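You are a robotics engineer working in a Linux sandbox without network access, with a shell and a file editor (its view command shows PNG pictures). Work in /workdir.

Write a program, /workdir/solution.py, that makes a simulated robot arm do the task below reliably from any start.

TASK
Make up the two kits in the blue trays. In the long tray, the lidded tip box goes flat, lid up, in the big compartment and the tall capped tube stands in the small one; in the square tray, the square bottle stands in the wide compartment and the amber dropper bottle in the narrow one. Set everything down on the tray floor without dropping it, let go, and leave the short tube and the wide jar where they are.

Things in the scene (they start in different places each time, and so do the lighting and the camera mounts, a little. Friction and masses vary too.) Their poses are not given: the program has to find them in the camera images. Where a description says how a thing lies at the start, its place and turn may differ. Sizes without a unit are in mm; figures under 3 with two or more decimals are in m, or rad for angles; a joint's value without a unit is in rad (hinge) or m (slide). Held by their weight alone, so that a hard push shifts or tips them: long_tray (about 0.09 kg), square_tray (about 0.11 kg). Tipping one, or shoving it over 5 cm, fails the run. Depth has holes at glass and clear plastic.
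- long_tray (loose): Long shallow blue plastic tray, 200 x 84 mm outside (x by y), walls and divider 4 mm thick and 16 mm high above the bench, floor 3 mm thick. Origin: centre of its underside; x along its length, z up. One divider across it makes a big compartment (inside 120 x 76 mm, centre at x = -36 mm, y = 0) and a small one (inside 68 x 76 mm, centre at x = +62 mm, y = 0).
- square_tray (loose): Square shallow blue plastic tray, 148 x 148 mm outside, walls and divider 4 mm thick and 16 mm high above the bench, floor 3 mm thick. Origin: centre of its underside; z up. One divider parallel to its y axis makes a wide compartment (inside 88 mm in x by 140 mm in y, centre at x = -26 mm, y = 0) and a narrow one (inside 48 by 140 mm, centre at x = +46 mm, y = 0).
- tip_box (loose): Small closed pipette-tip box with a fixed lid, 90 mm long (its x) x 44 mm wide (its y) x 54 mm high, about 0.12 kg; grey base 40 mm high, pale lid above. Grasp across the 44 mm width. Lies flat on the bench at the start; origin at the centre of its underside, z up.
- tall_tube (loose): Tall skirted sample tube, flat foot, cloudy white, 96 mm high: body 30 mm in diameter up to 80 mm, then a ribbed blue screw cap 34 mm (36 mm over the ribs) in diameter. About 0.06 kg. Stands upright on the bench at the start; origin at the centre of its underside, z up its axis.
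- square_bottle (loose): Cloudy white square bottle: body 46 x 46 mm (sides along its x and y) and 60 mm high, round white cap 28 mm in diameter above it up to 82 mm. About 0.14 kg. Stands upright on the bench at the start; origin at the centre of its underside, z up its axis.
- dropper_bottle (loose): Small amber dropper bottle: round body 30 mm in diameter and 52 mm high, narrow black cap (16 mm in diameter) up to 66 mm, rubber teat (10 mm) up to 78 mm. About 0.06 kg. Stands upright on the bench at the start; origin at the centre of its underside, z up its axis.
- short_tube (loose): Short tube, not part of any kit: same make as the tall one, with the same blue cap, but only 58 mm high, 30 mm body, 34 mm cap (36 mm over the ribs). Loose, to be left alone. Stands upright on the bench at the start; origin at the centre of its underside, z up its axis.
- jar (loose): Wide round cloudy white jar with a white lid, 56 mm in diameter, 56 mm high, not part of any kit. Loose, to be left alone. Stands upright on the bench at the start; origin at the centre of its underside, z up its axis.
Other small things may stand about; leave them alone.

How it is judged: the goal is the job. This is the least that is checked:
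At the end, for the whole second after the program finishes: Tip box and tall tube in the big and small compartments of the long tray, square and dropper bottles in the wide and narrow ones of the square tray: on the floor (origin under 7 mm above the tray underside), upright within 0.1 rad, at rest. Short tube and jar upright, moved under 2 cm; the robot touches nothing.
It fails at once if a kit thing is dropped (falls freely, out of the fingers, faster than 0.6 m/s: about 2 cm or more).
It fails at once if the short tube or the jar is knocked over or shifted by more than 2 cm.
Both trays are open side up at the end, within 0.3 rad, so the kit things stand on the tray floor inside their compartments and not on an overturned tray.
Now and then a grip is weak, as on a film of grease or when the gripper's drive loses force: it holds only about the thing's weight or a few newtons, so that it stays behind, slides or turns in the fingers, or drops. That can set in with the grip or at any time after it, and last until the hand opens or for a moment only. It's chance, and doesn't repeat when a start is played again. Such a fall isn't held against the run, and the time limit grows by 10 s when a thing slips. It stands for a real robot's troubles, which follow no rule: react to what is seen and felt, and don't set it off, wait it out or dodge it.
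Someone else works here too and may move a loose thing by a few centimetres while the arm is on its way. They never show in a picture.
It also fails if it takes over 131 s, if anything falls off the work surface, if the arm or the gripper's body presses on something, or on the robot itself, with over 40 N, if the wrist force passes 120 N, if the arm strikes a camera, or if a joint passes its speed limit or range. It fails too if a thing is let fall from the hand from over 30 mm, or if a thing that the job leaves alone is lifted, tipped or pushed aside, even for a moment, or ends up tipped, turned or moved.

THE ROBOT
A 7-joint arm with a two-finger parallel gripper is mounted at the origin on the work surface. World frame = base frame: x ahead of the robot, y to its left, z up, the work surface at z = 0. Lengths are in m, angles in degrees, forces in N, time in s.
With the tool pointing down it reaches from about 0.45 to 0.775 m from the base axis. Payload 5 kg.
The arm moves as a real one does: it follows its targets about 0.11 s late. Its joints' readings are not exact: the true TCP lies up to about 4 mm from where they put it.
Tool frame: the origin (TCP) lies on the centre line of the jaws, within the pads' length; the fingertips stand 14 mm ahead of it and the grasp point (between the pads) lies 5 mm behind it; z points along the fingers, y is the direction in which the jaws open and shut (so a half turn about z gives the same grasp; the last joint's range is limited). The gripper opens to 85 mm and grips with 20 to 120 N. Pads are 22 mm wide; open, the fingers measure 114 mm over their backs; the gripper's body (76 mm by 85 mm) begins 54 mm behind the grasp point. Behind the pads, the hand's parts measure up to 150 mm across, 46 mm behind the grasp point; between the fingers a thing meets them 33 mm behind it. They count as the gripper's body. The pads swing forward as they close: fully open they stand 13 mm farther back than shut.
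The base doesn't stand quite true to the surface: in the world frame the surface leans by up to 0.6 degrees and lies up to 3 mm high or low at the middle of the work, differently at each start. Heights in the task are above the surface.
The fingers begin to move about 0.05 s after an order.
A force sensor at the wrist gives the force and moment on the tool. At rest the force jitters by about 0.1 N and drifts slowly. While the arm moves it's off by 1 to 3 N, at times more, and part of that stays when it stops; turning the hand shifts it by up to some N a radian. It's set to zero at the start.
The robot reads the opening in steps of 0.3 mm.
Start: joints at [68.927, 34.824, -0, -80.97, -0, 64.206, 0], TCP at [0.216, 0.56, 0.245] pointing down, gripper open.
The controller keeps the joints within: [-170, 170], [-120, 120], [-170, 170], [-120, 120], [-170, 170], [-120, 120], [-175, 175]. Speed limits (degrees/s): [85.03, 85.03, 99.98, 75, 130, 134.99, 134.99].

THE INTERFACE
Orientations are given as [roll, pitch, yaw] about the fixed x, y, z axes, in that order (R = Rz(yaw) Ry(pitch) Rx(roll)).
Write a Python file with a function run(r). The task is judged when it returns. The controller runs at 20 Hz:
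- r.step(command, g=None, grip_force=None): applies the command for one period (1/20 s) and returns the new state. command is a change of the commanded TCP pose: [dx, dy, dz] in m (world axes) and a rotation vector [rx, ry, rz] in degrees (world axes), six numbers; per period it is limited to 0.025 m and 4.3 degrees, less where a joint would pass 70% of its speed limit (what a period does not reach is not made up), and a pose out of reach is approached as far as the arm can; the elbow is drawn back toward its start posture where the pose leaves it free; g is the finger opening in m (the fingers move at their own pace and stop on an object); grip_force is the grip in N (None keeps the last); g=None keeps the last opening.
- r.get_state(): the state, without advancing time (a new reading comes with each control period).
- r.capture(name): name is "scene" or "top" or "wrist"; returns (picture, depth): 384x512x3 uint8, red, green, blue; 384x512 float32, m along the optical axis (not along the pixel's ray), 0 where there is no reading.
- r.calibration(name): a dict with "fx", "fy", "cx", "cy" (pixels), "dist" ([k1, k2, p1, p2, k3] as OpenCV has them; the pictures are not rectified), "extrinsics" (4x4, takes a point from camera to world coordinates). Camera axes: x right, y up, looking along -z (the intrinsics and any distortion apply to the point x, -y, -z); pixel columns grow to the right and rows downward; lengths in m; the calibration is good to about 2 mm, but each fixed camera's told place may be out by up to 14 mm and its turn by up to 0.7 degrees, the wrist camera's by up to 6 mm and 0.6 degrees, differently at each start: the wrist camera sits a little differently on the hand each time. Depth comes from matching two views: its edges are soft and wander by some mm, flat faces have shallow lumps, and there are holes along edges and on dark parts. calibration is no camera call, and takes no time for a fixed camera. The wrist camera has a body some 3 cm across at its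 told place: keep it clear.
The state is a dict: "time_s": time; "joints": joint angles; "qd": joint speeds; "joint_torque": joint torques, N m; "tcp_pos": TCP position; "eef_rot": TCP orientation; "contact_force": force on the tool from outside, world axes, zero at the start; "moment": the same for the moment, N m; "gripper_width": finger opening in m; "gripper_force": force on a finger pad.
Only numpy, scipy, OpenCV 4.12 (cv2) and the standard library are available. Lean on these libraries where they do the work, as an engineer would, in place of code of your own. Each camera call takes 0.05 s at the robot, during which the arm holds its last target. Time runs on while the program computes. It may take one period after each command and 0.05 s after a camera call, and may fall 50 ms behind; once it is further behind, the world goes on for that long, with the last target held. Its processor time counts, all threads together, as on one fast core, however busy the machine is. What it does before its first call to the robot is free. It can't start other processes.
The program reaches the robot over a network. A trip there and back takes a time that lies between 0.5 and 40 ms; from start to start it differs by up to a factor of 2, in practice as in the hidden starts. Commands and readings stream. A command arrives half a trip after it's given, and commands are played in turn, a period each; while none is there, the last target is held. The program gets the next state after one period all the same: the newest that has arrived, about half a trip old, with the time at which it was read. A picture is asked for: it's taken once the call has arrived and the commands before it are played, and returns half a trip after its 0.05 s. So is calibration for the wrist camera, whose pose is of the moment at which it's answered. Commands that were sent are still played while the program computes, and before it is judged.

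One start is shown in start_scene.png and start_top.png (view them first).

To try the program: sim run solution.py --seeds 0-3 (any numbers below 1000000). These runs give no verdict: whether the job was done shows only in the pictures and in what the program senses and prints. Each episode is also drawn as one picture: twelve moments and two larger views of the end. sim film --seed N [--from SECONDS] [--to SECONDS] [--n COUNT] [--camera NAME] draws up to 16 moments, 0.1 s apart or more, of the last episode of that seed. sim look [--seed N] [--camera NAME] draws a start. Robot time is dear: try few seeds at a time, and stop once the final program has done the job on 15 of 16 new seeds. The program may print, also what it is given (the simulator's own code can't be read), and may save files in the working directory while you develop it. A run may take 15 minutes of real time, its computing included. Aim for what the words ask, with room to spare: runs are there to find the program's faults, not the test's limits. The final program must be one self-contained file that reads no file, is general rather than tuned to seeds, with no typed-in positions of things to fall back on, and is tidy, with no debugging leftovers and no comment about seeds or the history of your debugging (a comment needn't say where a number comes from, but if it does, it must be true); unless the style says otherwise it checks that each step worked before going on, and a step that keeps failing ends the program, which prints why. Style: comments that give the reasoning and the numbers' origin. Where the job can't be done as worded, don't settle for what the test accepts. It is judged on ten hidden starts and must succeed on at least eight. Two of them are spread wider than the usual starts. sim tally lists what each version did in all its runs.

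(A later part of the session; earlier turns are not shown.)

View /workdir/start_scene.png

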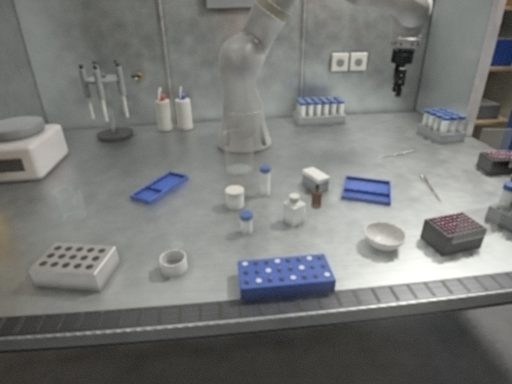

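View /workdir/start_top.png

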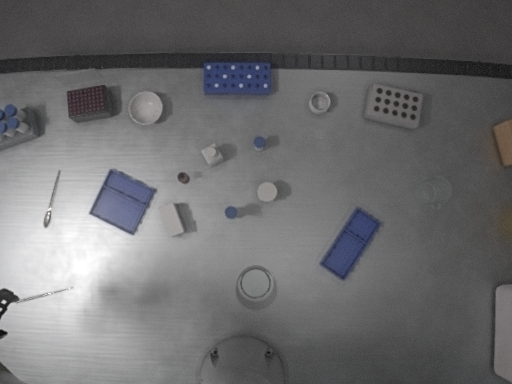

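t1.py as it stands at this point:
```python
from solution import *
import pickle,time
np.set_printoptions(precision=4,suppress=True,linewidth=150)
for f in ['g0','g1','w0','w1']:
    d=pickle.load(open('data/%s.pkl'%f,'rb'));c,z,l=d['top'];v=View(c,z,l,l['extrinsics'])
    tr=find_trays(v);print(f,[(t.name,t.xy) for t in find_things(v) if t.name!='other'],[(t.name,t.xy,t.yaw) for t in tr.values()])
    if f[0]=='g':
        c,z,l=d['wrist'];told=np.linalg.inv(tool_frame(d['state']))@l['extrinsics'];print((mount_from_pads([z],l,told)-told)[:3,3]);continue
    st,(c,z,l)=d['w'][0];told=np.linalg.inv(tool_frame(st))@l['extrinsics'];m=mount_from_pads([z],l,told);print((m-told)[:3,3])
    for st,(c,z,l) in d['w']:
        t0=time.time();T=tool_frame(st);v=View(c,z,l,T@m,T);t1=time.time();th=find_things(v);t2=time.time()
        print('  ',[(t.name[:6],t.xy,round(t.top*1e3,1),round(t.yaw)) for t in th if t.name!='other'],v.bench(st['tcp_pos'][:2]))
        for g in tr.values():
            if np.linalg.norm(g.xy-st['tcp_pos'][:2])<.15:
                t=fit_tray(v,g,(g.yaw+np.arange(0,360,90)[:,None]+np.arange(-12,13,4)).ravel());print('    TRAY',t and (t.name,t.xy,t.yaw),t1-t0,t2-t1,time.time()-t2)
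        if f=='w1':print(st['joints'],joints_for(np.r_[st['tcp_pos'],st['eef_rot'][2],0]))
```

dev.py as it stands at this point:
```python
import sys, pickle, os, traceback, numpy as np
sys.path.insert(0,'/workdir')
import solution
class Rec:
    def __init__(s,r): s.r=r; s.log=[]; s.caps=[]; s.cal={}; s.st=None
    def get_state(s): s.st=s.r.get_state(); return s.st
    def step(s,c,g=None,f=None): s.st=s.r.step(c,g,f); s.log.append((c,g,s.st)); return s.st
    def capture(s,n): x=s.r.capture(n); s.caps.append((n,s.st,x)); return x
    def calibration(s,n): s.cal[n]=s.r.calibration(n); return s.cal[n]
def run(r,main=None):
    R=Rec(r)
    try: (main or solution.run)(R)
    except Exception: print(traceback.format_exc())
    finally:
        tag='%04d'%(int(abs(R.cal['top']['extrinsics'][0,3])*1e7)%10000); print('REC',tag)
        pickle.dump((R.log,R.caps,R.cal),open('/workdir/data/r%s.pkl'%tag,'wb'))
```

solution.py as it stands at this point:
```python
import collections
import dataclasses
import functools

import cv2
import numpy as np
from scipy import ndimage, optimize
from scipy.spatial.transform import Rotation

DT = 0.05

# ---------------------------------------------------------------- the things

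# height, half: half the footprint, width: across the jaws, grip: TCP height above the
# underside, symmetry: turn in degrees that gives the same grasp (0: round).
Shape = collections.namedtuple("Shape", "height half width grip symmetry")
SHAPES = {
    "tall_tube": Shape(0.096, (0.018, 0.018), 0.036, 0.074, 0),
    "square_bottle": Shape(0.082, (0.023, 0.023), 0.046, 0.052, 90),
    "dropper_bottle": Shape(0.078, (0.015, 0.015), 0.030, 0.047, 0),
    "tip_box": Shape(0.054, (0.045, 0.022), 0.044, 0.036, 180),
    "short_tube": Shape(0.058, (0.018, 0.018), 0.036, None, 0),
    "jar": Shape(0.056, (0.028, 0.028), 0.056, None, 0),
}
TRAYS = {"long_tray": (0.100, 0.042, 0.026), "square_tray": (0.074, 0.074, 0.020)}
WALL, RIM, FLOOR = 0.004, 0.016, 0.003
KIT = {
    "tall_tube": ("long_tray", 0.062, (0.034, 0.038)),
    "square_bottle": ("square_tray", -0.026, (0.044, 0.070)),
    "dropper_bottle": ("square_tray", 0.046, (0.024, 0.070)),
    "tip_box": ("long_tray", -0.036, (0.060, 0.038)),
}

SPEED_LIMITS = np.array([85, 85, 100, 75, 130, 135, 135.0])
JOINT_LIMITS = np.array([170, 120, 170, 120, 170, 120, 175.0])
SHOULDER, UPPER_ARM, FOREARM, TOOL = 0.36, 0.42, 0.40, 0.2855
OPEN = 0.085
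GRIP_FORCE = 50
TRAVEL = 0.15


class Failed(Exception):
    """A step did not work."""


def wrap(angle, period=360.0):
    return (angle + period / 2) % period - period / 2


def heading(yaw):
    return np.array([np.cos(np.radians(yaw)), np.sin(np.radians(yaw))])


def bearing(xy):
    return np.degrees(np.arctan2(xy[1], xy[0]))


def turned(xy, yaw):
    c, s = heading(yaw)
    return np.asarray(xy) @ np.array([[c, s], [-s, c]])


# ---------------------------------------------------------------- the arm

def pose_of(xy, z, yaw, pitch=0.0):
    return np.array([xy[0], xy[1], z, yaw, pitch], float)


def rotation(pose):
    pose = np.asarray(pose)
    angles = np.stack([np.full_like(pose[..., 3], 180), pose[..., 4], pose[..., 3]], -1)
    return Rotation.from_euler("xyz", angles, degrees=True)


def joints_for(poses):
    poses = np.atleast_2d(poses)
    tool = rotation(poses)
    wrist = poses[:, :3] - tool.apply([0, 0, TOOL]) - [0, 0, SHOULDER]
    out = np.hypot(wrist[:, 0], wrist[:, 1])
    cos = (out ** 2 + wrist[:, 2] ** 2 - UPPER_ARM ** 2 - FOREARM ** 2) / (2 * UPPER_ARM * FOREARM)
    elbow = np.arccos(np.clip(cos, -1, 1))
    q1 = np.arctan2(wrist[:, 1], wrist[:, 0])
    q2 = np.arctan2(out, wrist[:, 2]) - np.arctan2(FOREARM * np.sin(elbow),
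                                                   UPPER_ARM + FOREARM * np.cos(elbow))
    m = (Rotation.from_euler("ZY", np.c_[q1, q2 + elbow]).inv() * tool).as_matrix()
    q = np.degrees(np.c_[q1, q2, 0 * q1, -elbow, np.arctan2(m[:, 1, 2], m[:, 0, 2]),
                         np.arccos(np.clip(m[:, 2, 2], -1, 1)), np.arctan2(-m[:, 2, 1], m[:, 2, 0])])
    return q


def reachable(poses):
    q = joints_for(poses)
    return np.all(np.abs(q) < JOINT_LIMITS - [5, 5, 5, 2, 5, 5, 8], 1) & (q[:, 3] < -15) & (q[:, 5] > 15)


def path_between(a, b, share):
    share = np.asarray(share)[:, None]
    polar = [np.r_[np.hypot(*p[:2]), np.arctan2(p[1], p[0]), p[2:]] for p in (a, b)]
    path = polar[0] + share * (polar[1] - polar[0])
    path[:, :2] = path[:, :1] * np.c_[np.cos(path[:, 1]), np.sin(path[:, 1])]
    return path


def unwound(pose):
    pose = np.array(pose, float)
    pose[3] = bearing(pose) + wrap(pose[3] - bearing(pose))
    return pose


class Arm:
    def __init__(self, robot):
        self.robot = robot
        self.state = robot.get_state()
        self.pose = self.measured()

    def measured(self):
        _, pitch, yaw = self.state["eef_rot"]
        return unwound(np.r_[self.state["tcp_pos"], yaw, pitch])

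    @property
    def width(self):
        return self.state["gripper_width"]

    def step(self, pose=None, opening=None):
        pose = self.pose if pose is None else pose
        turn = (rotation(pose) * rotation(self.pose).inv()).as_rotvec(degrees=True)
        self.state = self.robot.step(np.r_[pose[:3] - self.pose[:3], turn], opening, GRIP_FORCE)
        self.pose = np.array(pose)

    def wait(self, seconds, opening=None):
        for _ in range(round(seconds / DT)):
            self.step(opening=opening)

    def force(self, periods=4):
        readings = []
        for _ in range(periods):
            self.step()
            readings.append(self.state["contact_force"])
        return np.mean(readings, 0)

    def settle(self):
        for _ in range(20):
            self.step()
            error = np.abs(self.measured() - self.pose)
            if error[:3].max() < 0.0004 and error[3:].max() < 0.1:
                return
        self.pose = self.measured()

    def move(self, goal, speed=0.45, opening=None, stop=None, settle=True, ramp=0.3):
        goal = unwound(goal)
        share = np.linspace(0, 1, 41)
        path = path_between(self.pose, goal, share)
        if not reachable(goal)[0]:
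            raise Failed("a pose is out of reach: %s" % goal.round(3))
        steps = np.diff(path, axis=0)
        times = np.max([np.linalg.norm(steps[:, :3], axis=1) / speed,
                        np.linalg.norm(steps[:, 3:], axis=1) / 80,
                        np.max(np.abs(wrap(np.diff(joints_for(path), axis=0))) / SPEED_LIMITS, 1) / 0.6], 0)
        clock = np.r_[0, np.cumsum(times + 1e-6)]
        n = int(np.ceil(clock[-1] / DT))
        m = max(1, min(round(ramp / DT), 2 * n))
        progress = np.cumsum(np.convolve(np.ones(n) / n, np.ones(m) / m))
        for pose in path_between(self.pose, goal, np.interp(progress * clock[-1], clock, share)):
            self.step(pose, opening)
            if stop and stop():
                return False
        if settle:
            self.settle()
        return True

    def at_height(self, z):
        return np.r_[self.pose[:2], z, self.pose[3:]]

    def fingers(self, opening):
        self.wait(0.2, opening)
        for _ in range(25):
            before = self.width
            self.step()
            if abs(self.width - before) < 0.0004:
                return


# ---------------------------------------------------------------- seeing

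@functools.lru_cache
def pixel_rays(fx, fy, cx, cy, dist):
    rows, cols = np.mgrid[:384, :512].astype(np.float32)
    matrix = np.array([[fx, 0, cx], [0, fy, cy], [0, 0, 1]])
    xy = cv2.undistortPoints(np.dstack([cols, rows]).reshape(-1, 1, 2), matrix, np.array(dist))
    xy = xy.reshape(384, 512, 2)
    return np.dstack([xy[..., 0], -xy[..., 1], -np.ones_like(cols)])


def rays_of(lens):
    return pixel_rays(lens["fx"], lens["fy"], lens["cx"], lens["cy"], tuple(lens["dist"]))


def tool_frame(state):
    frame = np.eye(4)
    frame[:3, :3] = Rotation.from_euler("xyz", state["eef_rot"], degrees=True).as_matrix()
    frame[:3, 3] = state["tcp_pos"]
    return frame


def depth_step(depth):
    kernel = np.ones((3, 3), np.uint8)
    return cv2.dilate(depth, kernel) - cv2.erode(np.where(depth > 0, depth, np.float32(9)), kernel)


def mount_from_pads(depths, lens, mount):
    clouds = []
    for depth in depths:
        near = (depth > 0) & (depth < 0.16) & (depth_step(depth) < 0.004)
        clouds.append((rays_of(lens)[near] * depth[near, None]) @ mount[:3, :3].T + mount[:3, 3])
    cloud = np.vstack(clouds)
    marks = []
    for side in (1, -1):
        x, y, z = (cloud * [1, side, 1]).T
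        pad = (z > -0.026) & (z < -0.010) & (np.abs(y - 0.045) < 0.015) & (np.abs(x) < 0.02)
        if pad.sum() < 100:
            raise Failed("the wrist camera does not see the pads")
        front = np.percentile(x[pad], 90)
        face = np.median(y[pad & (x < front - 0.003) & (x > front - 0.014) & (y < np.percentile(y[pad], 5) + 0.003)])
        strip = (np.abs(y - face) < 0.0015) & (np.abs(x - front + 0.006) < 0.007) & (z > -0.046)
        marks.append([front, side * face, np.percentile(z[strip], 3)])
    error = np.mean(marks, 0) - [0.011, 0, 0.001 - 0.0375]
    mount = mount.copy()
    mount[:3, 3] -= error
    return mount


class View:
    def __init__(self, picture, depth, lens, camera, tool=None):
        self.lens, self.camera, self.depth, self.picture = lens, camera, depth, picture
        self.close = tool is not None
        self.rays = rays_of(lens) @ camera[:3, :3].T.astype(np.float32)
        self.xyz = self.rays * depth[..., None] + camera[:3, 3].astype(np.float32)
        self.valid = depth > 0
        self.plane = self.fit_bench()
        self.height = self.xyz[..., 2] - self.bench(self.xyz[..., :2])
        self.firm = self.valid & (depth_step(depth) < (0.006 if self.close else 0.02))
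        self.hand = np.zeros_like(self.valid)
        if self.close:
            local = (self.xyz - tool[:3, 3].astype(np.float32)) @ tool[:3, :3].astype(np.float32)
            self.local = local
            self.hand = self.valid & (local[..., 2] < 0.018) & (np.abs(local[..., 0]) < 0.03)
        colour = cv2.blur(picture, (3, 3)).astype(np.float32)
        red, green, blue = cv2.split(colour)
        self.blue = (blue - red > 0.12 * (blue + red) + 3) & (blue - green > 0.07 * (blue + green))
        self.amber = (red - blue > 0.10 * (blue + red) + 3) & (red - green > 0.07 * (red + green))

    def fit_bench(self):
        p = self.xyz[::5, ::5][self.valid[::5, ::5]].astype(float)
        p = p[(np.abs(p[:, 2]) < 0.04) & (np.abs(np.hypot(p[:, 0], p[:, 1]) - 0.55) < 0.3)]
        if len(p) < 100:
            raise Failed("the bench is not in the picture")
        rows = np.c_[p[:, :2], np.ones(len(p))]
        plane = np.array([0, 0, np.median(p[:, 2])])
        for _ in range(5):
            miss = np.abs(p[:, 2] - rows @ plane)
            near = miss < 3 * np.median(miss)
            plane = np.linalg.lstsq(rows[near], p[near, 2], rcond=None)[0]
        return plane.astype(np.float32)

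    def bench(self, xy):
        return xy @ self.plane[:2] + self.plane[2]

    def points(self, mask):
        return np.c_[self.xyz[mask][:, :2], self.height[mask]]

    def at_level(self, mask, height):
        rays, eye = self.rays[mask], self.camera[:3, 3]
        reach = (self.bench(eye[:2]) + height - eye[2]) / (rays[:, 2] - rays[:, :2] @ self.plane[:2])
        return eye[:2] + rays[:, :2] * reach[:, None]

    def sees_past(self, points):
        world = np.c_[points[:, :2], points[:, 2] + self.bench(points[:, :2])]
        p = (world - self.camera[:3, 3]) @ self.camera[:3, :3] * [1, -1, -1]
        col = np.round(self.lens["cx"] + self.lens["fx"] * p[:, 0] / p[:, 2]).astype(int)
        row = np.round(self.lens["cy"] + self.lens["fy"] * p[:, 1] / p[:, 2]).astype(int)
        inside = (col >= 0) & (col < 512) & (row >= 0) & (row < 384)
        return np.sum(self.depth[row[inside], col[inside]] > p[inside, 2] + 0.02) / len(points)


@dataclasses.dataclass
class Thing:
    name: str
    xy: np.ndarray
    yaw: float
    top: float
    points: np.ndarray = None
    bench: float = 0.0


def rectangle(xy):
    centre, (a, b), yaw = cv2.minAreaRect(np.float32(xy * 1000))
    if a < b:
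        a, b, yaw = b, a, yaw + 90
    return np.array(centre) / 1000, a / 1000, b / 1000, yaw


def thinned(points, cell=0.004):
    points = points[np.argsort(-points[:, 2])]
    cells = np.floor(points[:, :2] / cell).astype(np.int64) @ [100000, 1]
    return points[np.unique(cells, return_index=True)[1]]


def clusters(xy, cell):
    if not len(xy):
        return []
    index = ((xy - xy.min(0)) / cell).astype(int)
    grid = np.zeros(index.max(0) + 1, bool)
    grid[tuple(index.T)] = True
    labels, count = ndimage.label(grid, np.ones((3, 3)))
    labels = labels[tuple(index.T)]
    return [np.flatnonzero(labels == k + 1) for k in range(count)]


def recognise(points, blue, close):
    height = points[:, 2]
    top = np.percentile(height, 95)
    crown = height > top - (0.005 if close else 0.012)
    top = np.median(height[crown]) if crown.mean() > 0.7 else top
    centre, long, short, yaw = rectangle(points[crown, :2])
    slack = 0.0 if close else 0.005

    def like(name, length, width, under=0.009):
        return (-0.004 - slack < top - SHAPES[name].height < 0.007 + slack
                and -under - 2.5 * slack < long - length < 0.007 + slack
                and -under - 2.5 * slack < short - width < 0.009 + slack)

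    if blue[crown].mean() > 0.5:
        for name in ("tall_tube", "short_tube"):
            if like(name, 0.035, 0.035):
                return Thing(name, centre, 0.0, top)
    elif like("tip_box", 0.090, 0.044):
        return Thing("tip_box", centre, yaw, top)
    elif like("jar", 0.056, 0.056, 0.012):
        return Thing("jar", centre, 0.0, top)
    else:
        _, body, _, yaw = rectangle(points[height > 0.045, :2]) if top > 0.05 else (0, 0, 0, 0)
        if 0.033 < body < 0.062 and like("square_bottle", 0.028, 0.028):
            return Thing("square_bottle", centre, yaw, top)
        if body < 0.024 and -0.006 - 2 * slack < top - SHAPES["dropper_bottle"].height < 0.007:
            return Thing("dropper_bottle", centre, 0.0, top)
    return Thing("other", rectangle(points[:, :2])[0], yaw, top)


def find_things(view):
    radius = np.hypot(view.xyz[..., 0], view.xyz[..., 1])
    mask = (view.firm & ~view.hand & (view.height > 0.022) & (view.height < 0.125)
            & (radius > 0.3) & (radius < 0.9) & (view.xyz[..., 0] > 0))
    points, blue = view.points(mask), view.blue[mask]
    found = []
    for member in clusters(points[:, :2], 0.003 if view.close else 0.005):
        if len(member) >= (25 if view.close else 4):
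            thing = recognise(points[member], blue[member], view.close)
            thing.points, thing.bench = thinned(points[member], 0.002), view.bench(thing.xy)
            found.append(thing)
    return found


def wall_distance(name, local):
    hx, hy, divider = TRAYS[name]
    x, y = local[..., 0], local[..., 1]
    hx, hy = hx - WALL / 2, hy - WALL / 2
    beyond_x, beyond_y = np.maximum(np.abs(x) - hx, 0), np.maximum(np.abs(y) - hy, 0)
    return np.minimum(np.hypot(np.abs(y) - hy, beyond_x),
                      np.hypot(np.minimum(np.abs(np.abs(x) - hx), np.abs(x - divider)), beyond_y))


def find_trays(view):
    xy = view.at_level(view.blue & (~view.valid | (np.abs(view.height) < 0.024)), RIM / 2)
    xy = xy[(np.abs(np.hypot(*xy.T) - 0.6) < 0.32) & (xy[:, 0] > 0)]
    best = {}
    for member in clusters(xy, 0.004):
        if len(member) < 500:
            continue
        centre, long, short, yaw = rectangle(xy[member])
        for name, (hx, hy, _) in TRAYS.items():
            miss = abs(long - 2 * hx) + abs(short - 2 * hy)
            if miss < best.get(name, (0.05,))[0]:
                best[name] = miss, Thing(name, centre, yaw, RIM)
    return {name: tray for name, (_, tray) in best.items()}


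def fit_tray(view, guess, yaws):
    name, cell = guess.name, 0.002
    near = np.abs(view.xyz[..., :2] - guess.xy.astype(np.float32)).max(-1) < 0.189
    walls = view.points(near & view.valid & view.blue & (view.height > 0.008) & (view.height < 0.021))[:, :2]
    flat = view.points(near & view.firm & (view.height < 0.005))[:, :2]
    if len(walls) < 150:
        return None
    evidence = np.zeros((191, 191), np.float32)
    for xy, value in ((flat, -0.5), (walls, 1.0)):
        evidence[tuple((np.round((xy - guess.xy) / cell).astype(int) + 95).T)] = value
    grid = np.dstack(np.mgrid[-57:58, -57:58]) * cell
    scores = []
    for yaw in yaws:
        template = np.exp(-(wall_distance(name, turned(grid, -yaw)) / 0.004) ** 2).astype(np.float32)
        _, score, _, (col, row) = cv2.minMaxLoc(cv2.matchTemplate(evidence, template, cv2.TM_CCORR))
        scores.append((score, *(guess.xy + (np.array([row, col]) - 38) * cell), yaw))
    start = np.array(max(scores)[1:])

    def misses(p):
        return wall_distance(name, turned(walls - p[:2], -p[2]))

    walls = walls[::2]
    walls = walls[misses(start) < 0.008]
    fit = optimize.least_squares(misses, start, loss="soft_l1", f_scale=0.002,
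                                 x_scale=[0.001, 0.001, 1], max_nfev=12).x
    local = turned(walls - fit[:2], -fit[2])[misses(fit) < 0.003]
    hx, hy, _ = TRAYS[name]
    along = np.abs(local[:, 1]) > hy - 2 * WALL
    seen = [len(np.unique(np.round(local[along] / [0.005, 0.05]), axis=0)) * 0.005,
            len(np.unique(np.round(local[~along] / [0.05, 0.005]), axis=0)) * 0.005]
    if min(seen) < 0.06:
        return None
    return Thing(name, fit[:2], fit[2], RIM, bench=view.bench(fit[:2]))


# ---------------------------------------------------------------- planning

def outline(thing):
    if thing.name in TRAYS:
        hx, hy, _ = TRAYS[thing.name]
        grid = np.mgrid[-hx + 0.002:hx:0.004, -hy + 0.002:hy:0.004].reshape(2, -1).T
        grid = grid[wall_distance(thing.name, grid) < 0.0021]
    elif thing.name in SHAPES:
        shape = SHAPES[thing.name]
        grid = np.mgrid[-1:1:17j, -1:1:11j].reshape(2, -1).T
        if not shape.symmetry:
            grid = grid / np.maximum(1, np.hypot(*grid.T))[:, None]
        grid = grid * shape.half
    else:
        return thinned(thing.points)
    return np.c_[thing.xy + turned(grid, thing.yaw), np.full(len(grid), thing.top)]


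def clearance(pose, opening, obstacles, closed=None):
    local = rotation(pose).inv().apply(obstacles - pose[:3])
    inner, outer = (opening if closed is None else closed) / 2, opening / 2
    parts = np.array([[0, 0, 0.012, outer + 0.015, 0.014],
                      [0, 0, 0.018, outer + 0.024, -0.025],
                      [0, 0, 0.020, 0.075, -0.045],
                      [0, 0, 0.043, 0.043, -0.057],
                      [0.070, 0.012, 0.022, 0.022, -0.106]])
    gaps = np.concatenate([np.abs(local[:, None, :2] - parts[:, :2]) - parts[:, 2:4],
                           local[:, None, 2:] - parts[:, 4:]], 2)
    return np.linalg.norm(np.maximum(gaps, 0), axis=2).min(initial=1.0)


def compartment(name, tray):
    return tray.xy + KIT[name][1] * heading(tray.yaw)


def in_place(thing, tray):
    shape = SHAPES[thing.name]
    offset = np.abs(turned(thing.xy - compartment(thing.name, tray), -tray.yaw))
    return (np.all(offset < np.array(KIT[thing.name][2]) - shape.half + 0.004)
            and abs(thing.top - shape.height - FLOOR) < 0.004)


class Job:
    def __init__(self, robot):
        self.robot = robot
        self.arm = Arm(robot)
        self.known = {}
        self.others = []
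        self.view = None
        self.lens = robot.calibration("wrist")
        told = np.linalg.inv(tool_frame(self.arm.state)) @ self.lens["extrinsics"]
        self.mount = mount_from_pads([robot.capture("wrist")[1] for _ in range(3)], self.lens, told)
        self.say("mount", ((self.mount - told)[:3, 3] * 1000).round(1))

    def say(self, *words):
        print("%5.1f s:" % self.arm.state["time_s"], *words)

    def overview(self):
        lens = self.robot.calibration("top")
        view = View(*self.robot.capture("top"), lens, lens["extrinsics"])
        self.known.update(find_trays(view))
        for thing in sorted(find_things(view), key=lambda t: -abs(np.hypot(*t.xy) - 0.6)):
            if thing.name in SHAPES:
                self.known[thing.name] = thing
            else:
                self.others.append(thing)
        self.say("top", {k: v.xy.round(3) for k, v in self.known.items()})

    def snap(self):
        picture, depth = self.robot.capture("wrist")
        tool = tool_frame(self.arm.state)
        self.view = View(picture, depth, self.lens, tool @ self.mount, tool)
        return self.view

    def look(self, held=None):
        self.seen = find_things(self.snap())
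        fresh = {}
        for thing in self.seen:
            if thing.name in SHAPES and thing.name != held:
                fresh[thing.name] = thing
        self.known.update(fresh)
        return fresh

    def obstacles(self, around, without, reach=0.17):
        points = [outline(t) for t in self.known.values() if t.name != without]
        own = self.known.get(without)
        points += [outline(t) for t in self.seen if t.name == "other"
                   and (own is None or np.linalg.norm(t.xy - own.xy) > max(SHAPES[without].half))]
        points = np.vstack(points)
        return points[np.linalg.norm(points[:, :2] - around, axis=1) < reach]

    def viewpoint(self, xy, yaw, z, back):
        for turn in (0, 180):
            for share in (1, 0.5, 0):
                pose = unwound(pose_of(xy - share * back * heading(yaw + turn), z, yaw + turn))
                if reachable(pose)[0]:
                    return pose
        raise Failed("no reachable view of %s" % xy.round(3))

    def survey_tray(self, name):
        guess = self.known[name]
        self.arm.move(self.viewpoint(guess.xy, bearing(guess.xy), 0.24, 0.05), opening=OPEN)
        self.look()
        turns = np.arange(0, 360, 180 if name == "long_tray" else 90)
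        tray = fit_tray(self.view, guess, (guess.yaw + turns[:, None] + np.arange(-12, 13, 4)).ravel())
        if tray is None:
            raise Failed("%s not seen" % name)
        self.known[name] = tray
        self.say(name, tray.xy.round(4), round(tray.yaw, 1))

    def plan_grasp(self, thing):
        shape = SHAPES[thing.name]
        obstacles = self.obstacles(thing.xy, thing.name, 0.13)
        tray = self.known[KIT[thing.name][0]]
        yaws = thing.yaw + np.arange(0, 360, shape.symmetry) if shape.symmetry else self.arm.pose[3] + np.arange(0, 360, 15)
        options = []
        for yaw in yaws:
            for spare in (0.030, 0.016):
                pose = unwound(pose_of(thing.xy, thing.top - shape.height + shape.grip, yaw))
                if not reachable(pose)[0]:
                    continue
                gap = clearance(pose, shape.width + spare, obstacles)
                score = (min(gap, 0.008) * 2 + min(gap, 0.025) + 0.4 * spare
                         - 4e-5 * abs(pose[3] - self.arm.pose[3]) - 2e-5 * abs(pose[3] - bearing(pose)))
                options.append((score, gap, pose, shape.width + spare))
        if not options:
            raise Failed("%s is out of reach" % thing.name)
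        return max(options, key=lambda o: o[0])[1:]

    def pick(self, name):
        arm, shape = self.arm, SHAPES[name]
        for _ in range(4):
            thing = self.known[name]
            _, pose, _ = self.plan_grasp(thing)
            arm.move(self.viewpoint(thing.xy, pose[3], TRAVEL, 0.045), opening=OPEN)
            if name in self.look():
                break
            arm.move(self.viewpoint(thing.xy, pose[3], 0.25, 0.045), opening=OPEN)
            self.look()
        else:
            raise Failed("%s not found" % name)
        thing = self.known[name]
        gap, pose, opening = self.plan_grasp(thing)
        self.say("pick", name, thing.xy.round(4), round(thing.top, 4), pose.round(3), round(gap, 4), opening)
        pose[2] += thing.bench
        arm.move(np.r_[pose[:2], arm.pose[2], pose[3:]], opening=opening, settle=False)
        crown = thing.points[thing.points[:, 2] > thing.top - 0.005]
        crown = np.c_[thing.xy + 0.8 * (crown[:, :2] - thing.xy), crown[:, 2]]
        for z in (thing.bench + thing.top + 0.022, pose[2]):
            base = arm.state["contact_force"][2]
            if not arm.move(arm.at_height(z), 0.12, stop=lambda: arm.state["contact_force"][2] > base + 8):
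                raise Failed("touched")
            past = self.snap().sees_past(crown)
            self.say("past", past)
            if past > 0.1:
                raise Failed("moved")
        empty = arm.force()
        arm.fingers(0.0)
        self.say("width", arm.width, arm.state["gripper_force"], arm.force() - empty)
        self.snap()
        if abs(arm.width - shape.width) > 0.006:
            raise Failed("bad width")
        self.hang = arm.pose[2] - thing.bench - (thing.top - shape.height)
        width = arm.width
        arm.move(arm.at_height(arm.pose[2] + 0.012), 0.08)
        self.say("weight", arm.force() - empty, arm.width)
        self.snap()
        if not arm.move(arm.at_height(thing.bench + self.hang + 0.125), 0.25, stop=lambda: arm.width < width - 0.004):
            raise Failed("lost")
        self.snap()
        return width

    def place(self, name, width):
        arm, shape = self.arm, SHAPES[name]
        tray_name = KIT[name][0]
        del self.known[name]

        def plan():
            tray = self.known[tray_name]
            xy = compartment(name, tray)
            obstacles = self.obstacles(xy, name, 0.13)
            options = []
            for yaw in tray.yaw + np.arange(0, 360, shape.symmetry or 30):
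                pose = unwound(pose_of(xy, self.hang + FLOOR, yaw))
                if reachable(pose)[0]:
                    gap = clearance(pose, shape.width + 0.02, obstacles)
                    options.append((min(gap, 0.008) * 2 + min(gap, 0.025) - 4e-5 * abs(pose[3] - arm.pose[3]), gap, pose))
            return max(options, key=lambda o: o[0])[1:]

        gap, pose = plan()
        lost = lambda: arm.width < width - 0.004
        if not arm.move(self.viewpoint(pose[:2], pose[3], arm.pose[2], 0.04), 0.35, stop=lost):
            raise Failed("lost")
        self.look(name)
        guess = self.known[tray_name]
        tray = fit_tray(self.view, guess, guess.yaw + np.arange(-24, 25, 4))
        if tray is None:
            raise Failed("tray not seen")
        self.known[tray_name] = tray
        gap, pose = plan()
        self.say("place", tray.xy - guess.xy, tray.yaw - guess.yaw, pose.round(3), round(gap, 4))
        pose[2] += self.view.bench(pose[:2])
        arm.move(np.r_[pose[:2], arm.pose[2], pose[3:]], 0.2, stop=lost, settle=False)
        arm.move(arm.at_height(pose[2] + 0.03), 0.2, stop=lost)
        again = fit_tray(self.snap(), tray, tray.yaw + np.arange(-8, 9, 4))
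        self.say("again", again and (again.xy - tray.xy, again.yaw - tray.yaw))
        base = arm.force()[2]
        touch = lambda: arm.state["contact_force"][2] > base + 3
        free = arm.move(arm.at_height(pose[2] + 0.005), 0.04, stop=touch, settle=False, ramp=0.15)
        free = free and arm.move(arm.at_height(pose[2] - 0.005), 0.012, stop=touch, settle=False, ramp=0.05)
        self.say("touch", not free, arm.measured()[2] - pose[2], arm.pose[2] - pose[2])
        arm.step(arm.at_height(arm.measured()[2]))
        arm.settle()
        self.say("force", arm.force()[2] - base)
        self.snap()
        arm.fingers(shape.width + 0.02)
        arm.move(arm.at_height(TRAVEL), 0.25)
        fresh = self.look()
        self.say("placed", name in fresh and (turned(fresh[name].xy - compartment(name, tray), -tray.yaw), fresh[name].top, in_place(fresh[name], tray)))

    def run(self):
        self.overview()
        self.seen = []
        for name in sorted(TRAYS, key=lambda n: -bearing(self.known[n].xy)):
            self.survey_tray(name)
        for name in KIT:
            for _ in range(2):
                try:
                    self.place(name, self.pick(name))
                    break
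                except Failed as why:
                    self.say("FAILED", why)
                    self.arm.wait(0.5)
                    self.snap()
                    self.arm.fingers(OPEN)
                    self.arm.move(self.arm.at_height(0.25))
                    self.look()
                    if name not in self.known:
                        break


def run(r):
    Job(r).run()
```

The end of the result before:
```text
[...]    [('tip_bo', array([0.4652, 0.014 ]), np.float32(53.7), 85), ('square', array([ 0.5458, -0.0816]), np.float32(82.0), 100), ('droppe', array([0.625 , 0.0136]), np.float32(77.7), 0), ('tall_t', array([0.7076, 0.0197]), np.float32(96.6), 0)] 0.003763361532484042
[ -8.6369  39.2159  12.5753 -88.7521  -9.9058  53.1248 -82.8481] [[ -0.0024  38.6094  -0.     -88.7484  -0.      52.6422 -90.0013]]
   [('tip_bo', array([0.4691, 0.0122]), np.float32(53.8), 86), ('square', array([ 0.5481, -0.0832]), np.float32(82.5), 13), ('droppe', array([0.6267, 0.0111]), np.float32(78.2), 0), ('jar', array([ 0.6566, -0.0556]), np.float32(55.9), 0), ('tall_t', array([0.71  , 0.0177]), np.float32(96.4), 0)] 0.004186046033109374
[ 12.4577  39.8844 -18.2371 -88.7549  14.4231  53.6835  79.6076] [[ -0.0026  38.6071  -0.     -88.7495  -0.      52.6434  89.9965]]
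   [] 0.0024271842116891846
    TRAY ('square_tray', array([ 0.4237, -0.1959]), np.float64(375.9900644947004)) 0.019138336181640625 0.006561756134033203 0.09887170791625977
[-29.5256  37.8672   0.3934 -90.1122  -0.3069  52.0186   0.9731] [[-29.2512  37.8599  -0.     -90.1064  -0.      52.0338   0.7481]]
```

```bash
cd /workdir; cat > t2.py <<'E'
from solution import *
import pickle
np.set_printoptions(precision=4,suppress=True,linewidth=200)
for f in ['g1','w0','w1']:
    d=pickle.load(open('data/%s.pkl'%f,'rb'))
    for st,(c,z,l) in ([(d['state'],d['wrist'])] if f=='g1' else d['w'][:3]):
        m=np.linalg.inv(tool_frame(st))@l['extrinsics']
        near=(z>0)&(z<.16)&(depth_step(z)<.004);cl=(rays_of(l)[near]*z[near,None])@m[:3,:3].T+m[:3,3]
        for side in (1,-1):
            x,y,zz=(cl*[1,side,1]).T
            pad = (zz > -0.026) & (zz < -0.010) & (np.abs(y - 0.045) < 0.015) & (np.abs(x) < 0.02)
            front=np.percentile(x[pad],90);face=np.median(y[pad & (x < front - 0.003) & (x > front - 0.014) & (y < np.percentile(y[pad], 5) + 0.003)])
            s=(abs(y-face)<.001)&(abs(x-front+.008)<.006)
            print(f,side,'%.1f %.1f'%(front*1e3,face*1e3),np.histogram(zz[s],np.arange(-.046,-.024,.001))[0])
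    if f=='g1':continue
    for st,(c,z,l) in d['w']:
        T=tool_frame(st);v=View(c,z,l,T@m,T)
        for t in find_things(v):
            if t.name=='square_bottle':
                o=[]
                for lo,hi in((.03,.07),(.054,.07)):
                    p=t.points[(t.points[:,2]>lo)&(t.points[:,2]<hi)][:,:2]-t.xy
                    ys=np.arange(90);o.append(ys[np.argmin([np.sum(np.clip(abs(turned(p,-y)).max(1)-.019,0,.008)**2) for y in ys])])
                print(o,round(t.yaw%90))
E
python3 t2.py
```

```text
g1 1 8.2 39.2 [ 0  0  0  0  0  0  0  0  9 22 14  9  5  6  2  5  4 12  5  7  9]
g1 -1 7.8 46.3 [ 0  0  0  0  1  0  1  2 41 48 37 43 31 34 55 41 37 34 32 35 28]
w0 1 14.8 44.3 [ 0  0  0  0  0  0  0  0  0  0  0  5 18 21 21 19 13 18 18 18  7]
w0 -1 14.8 40.8 [ 0  0  0  0  0  0  0  0  0  0  1  7 26 25 24 20 30 36 38 24 34]
w0 1 14.7 44.3 [ 0  0  0  0  0  0  0  0  0  0  0  2 12  8  9 20 14 16 27 16 24]
w0 -1 14.9 40.9 [ 0  0  0  0  0  0  0  0  0  0  0  8 33 43 33 34 31 29 30 27 24]
w0 1 14.7 44.6 [ 0  0  0  0  0  0  0  0  0  0  0  6 19 19  6 15 12 16 19 16 22]
w0 -1 14.7 40.6 [ 0  0  0  0  0  0  0  0  0  0  0  4 24 25 30 37 42 29 34 34 33]
[np.int64(81), np.int64(82)] 80
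[np.int64(84), np.int64(84)] 79
[np.int64(82), np.int64(83)] 79
[np.int64(81), np.int64(82)] 39
[np.int64(80), np.int64(80)] 79
[np.int64(83), np.int64(82)] 82
w1 1 7.8 45.3 [ 0  0  0  1  0  0  0  4 13  7  8 19 23 22 26 23 15 17 13 12 12]
w1 -1 7.3 40.0 [ 0  0  0  1  0  2 13 50 50 52 41 41 33 34 23 28 36 37 36 33 31]
w1 1 7.9 45.4 [ 0  0  0  0  0  0  3 22 25 12 21 23 17 13 15 13 18 20 12 13 11]
w1 -1 7.5 40.0 [ 0  0  0  0  2  2 18 45 37 32 39 36 28 24 26 22 24 36 29 35 37]
w1 1 7.7 45.2 [ 0  0  0  0  0  0  0  5 20 19 22 19 26 19 22 10  9 26 22 17 13]
w1 -1 7.4 39.9 [ 0  2  2  2  3  6 13 28 30 35 37 29 31 34 37 43 35 37 18 14 13]
[np.int64(13), np.int64(12)] 15
[np.int64(13), np.int64(15)] 15
[np.int64(10), np.int64(11)] 10
[np.int64(13), np.int64(13)] 13
```

```bash
cd /workdir; python3 - <<'E'
s=open('solution.py').read()
s=s.replace("(np.abs(y - face) < 0.0015) & (np.abs(x - front + 0.006) < 0.007)","(np.abs(y - face) < 0.001) & (np.abs(x - front + 0.008) < 0.005)")
s=s.replace("""            return Thing("square_bottle", centre, yaw, top)""","""            shoulder = thinned(points[np.abs(top - height - 0.020) < 0.008], 0.002)[:, :2] - centre
            overhang = [np.sum(np.clip(np.abs(turned(shoulder, -a)).max(1) - 0.019, 0, 0.008) ** 2)
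                        for a in range(90)]
            return Thing("square_bottle", centre, float(np.argmin(overhang)), top)""")
s=s.replace("(radius < 0.9) &","(radius < 0.85) &")
open('solution.py','w').write(s)
E
python3 t1.py | grep '^\[.\{15,30\}\]$'; time sim run dev.py --seeds 0,9
```

```text
[ 0.0034 -0.0027  0.002 ]
[0.003  0.0035 0.0008]
[-0.0038 -0.0018 -0.0029]
[ 0.0034 -0.0027  0.0014]
seed 0: ran (52.82 s, 0.07 s of it while the program computed)
  peaks (forces smoothed over 0.04 s; joint_speed as a share of its limit): {'wrist_N': 57.38, 'joint_speed': 0.6}
  printed:
      0.0 s: mount [ 3.4 -2.6  2. ]
      0.0 s: top {'square_tray': array([ 0.431, -0.192]), 'long_tray': array([0.446, 0.212]), 'short_tube': array([0.419, 0.114]), 'tip_box': array([0.475, 0.018]), 'tall_tube': array([0.718, 0.021]), 'jar': array([ 0.665, -0.049]), 'square_bottle': array([ 0.553, -0.081]), 'dropper_bottle': array([0.631, 0.015])}
      1.6 s: long_tray [0.4341 0.2093] 326.9
      3.1 s: square_tray [ 0.4234 -0.1927] 376.0
      4.7 s: pick tall_tube [0.7103 0.0193] 0.0956 [7.1000e-01 1.9000e-02 7.4000e-02 2.0954e+01 0.0000e+00] 0.0345 0.066
      5.9 s: past 0.0
      6.7 s: past 0.0
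      7.5 s: width 0.032718 49.3019700050354 [-0.08079665 -0.21073606  2.72751229]
      8.4 s: weight [ 0.06513766 -0.09489424 -0.64340325] 0.032718
     10.9 s: place [ 0.0005469  -0.00137251] 0.11802850944189913 [ 0.487  0.174  0.077 27.064  0.   ] 0.047
     12.4 s: again (array([ 0.00075329, -0.00094482]), np.float64(0.13706710437600123))
     13.9 s: touch True -0.0002531987186803891 -0.0014705882352941263
     14.2 s: force 3.6087395147923016
     15.3 s: placed (array([0.00177951, 0.00063584]), np.float32(0.098587796), np.True_)
     16.5 s: pick square_bottle [ 0.5449 -0.0821] 0.0825 [ 0.545 -0.082  0.052 13.     0.   ] 0.0372 0.076
     17.8 s: past 0.0
     18.7 s: past 0.0
     19.5 s: width 0.045058999999999995 51.63469612598419 [-0.34667665 -0.44487657  8.7162267 ]
     20.3 s: weight [ 0.13017786 -0.04918337 -1.282614  ] 0.045058999999999995
     22.5 s: place [-0.0018981  -0.00160868] -0.0722672482158373 [ 0.397 -0.201  0.055 15.95   0.   ] 0.0347
     23.9 s: again (array([ 0.00043855, -0.00104295]), np.float64(-0.035643723131556726))
     25.4 s: touch True 0.0004745340315366678 -0.000882352941176473
     25.7 s: force 12.924663888493994
     26.9 s: placed (array([0.00111499, 0.00106597]), np.float32(0.085290015), np.True_)
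     28.5 s: pick dropper_bottle [0.6273 0.0136] 0.0783 [ 6.270e-01  1.400e-02  4.700e-02 -4.405e+01  0.000e+00] 0.0267 0.06
     29.9 s: past 0.0
     30.8 s: past 0.045454545454545456
     31.6 s: width 0.028125999999999998 48.96150827407837 [-0.52774167 -0.0912419   6.06658543]
     32.4 s: weight [ 0.05160173  0.01694598 -0.86849842] 0.028125999999999998
     35.0 s: place [ 0.00056458 -0.00051631] 0.12788003278677706 [ 0.466 -0.182  0.05  16.078  0.   ] 0.0223
     36.4 s: again (array([ 0.00124011, -0.00099388]), np.float64(0.1134058292943223))
     37.9 s: touch True 0.0005134371449080147 -0.000882352941176473
     38.2 s: force 11.435399023312998
     39.4 s: placed (array([0.00070225, 0.0012626 ]), np.float32(0.08079967), np.True_)
     40.8 s: pick tip_box [0.4647 0.0136] 0.0538 [4.6500e-01 1.4000e-02 3.6000e-02 8.5481e+01 0.0000e+00] 0.0483 0.074
     42.3 s: past 0.0
     43.1 s: past 0.0
     43.9 s: width 0.043337 50.75708270072937 [-0.96853462 -0.12915011 10.33530838]
     44.7 s: weight [-0.0035152  -0.02934732 -1.69846139] 0.043337
     47.0 s: place [ 0.00173422 -0.00311095] 0.013018158264571866 [4.06000e-01 2.24000e-01 3.90000e-02 1.47077e+02 0.00000e+00] 0.009
     48.4 s: again (array([-0.00038437,  0.00062224]), np.float64(-0.6761072765402787))
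     49.9 s: touch True -0.00019507831207488113 -0.0014705882352941263
     50.2 s: force 12.84982921778116
     51.5 s: placed (array([-0.00103595, -0.00151092]), np.float32(0.05680085), np.True_)
    REC 4990
seed 9: ran (4.6 s)
  peaks (forces smoothed over 0.04 s; joint_speed as a share of its limit): {'wrist_N': 3.16, 'joint_speed': 0.52}
  printed:
      0.0 s: mount [ 0.9 -2.8  0.9]
      0.0 s: top {'square_tray': array([0.391, 0.272]), 'long_tray': array([ 0.563, -0.254]), 'jar': array([0.722, 0.066]), 'tip_box': array([0.489, 0.027]), 'square_bottle': array([ 0.503, -0.098]), 'dropper_bottle': array([ 0.663, -0.033]), 'short_tube': array([0.593, 0.096])}
      1.5 s: square_tray [0.3769 0.2633] 388.9
      3.2 s: long_tray [ 0.5502 -0.2623] 19.2
    Traceback (most recent call last):
      File "/workdir/dev.py", line 12, in run
        try: (main or solution.run)(R)
             ~~~~~~~~~~~~~~~~~~~~~~^^^
      File "/workdir/solution.py", line 667, in run
        Job(r).run()
        ~~~~~~~~~~^^
      File "/workdir/solution.py", line 653, in run
        self.place(name, self.pick(name))
                         ~~~~~~~~~^^^^^^
      File "/workdir/solution.py", line 557, in pick
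        thing = self.known[name]
                ~~~~~~~~~~^^^^^^
    KeyError: 'tall_tube'
    
    REC 5413
seed 0 drawn, picture: /workdir/pics/film_6_0.png
seed 9 drawn, picture: /workdir/pics/film_6_9.png
2 run

real	1m38.252s
user	0m0.028s
sys	0m0.023s
```

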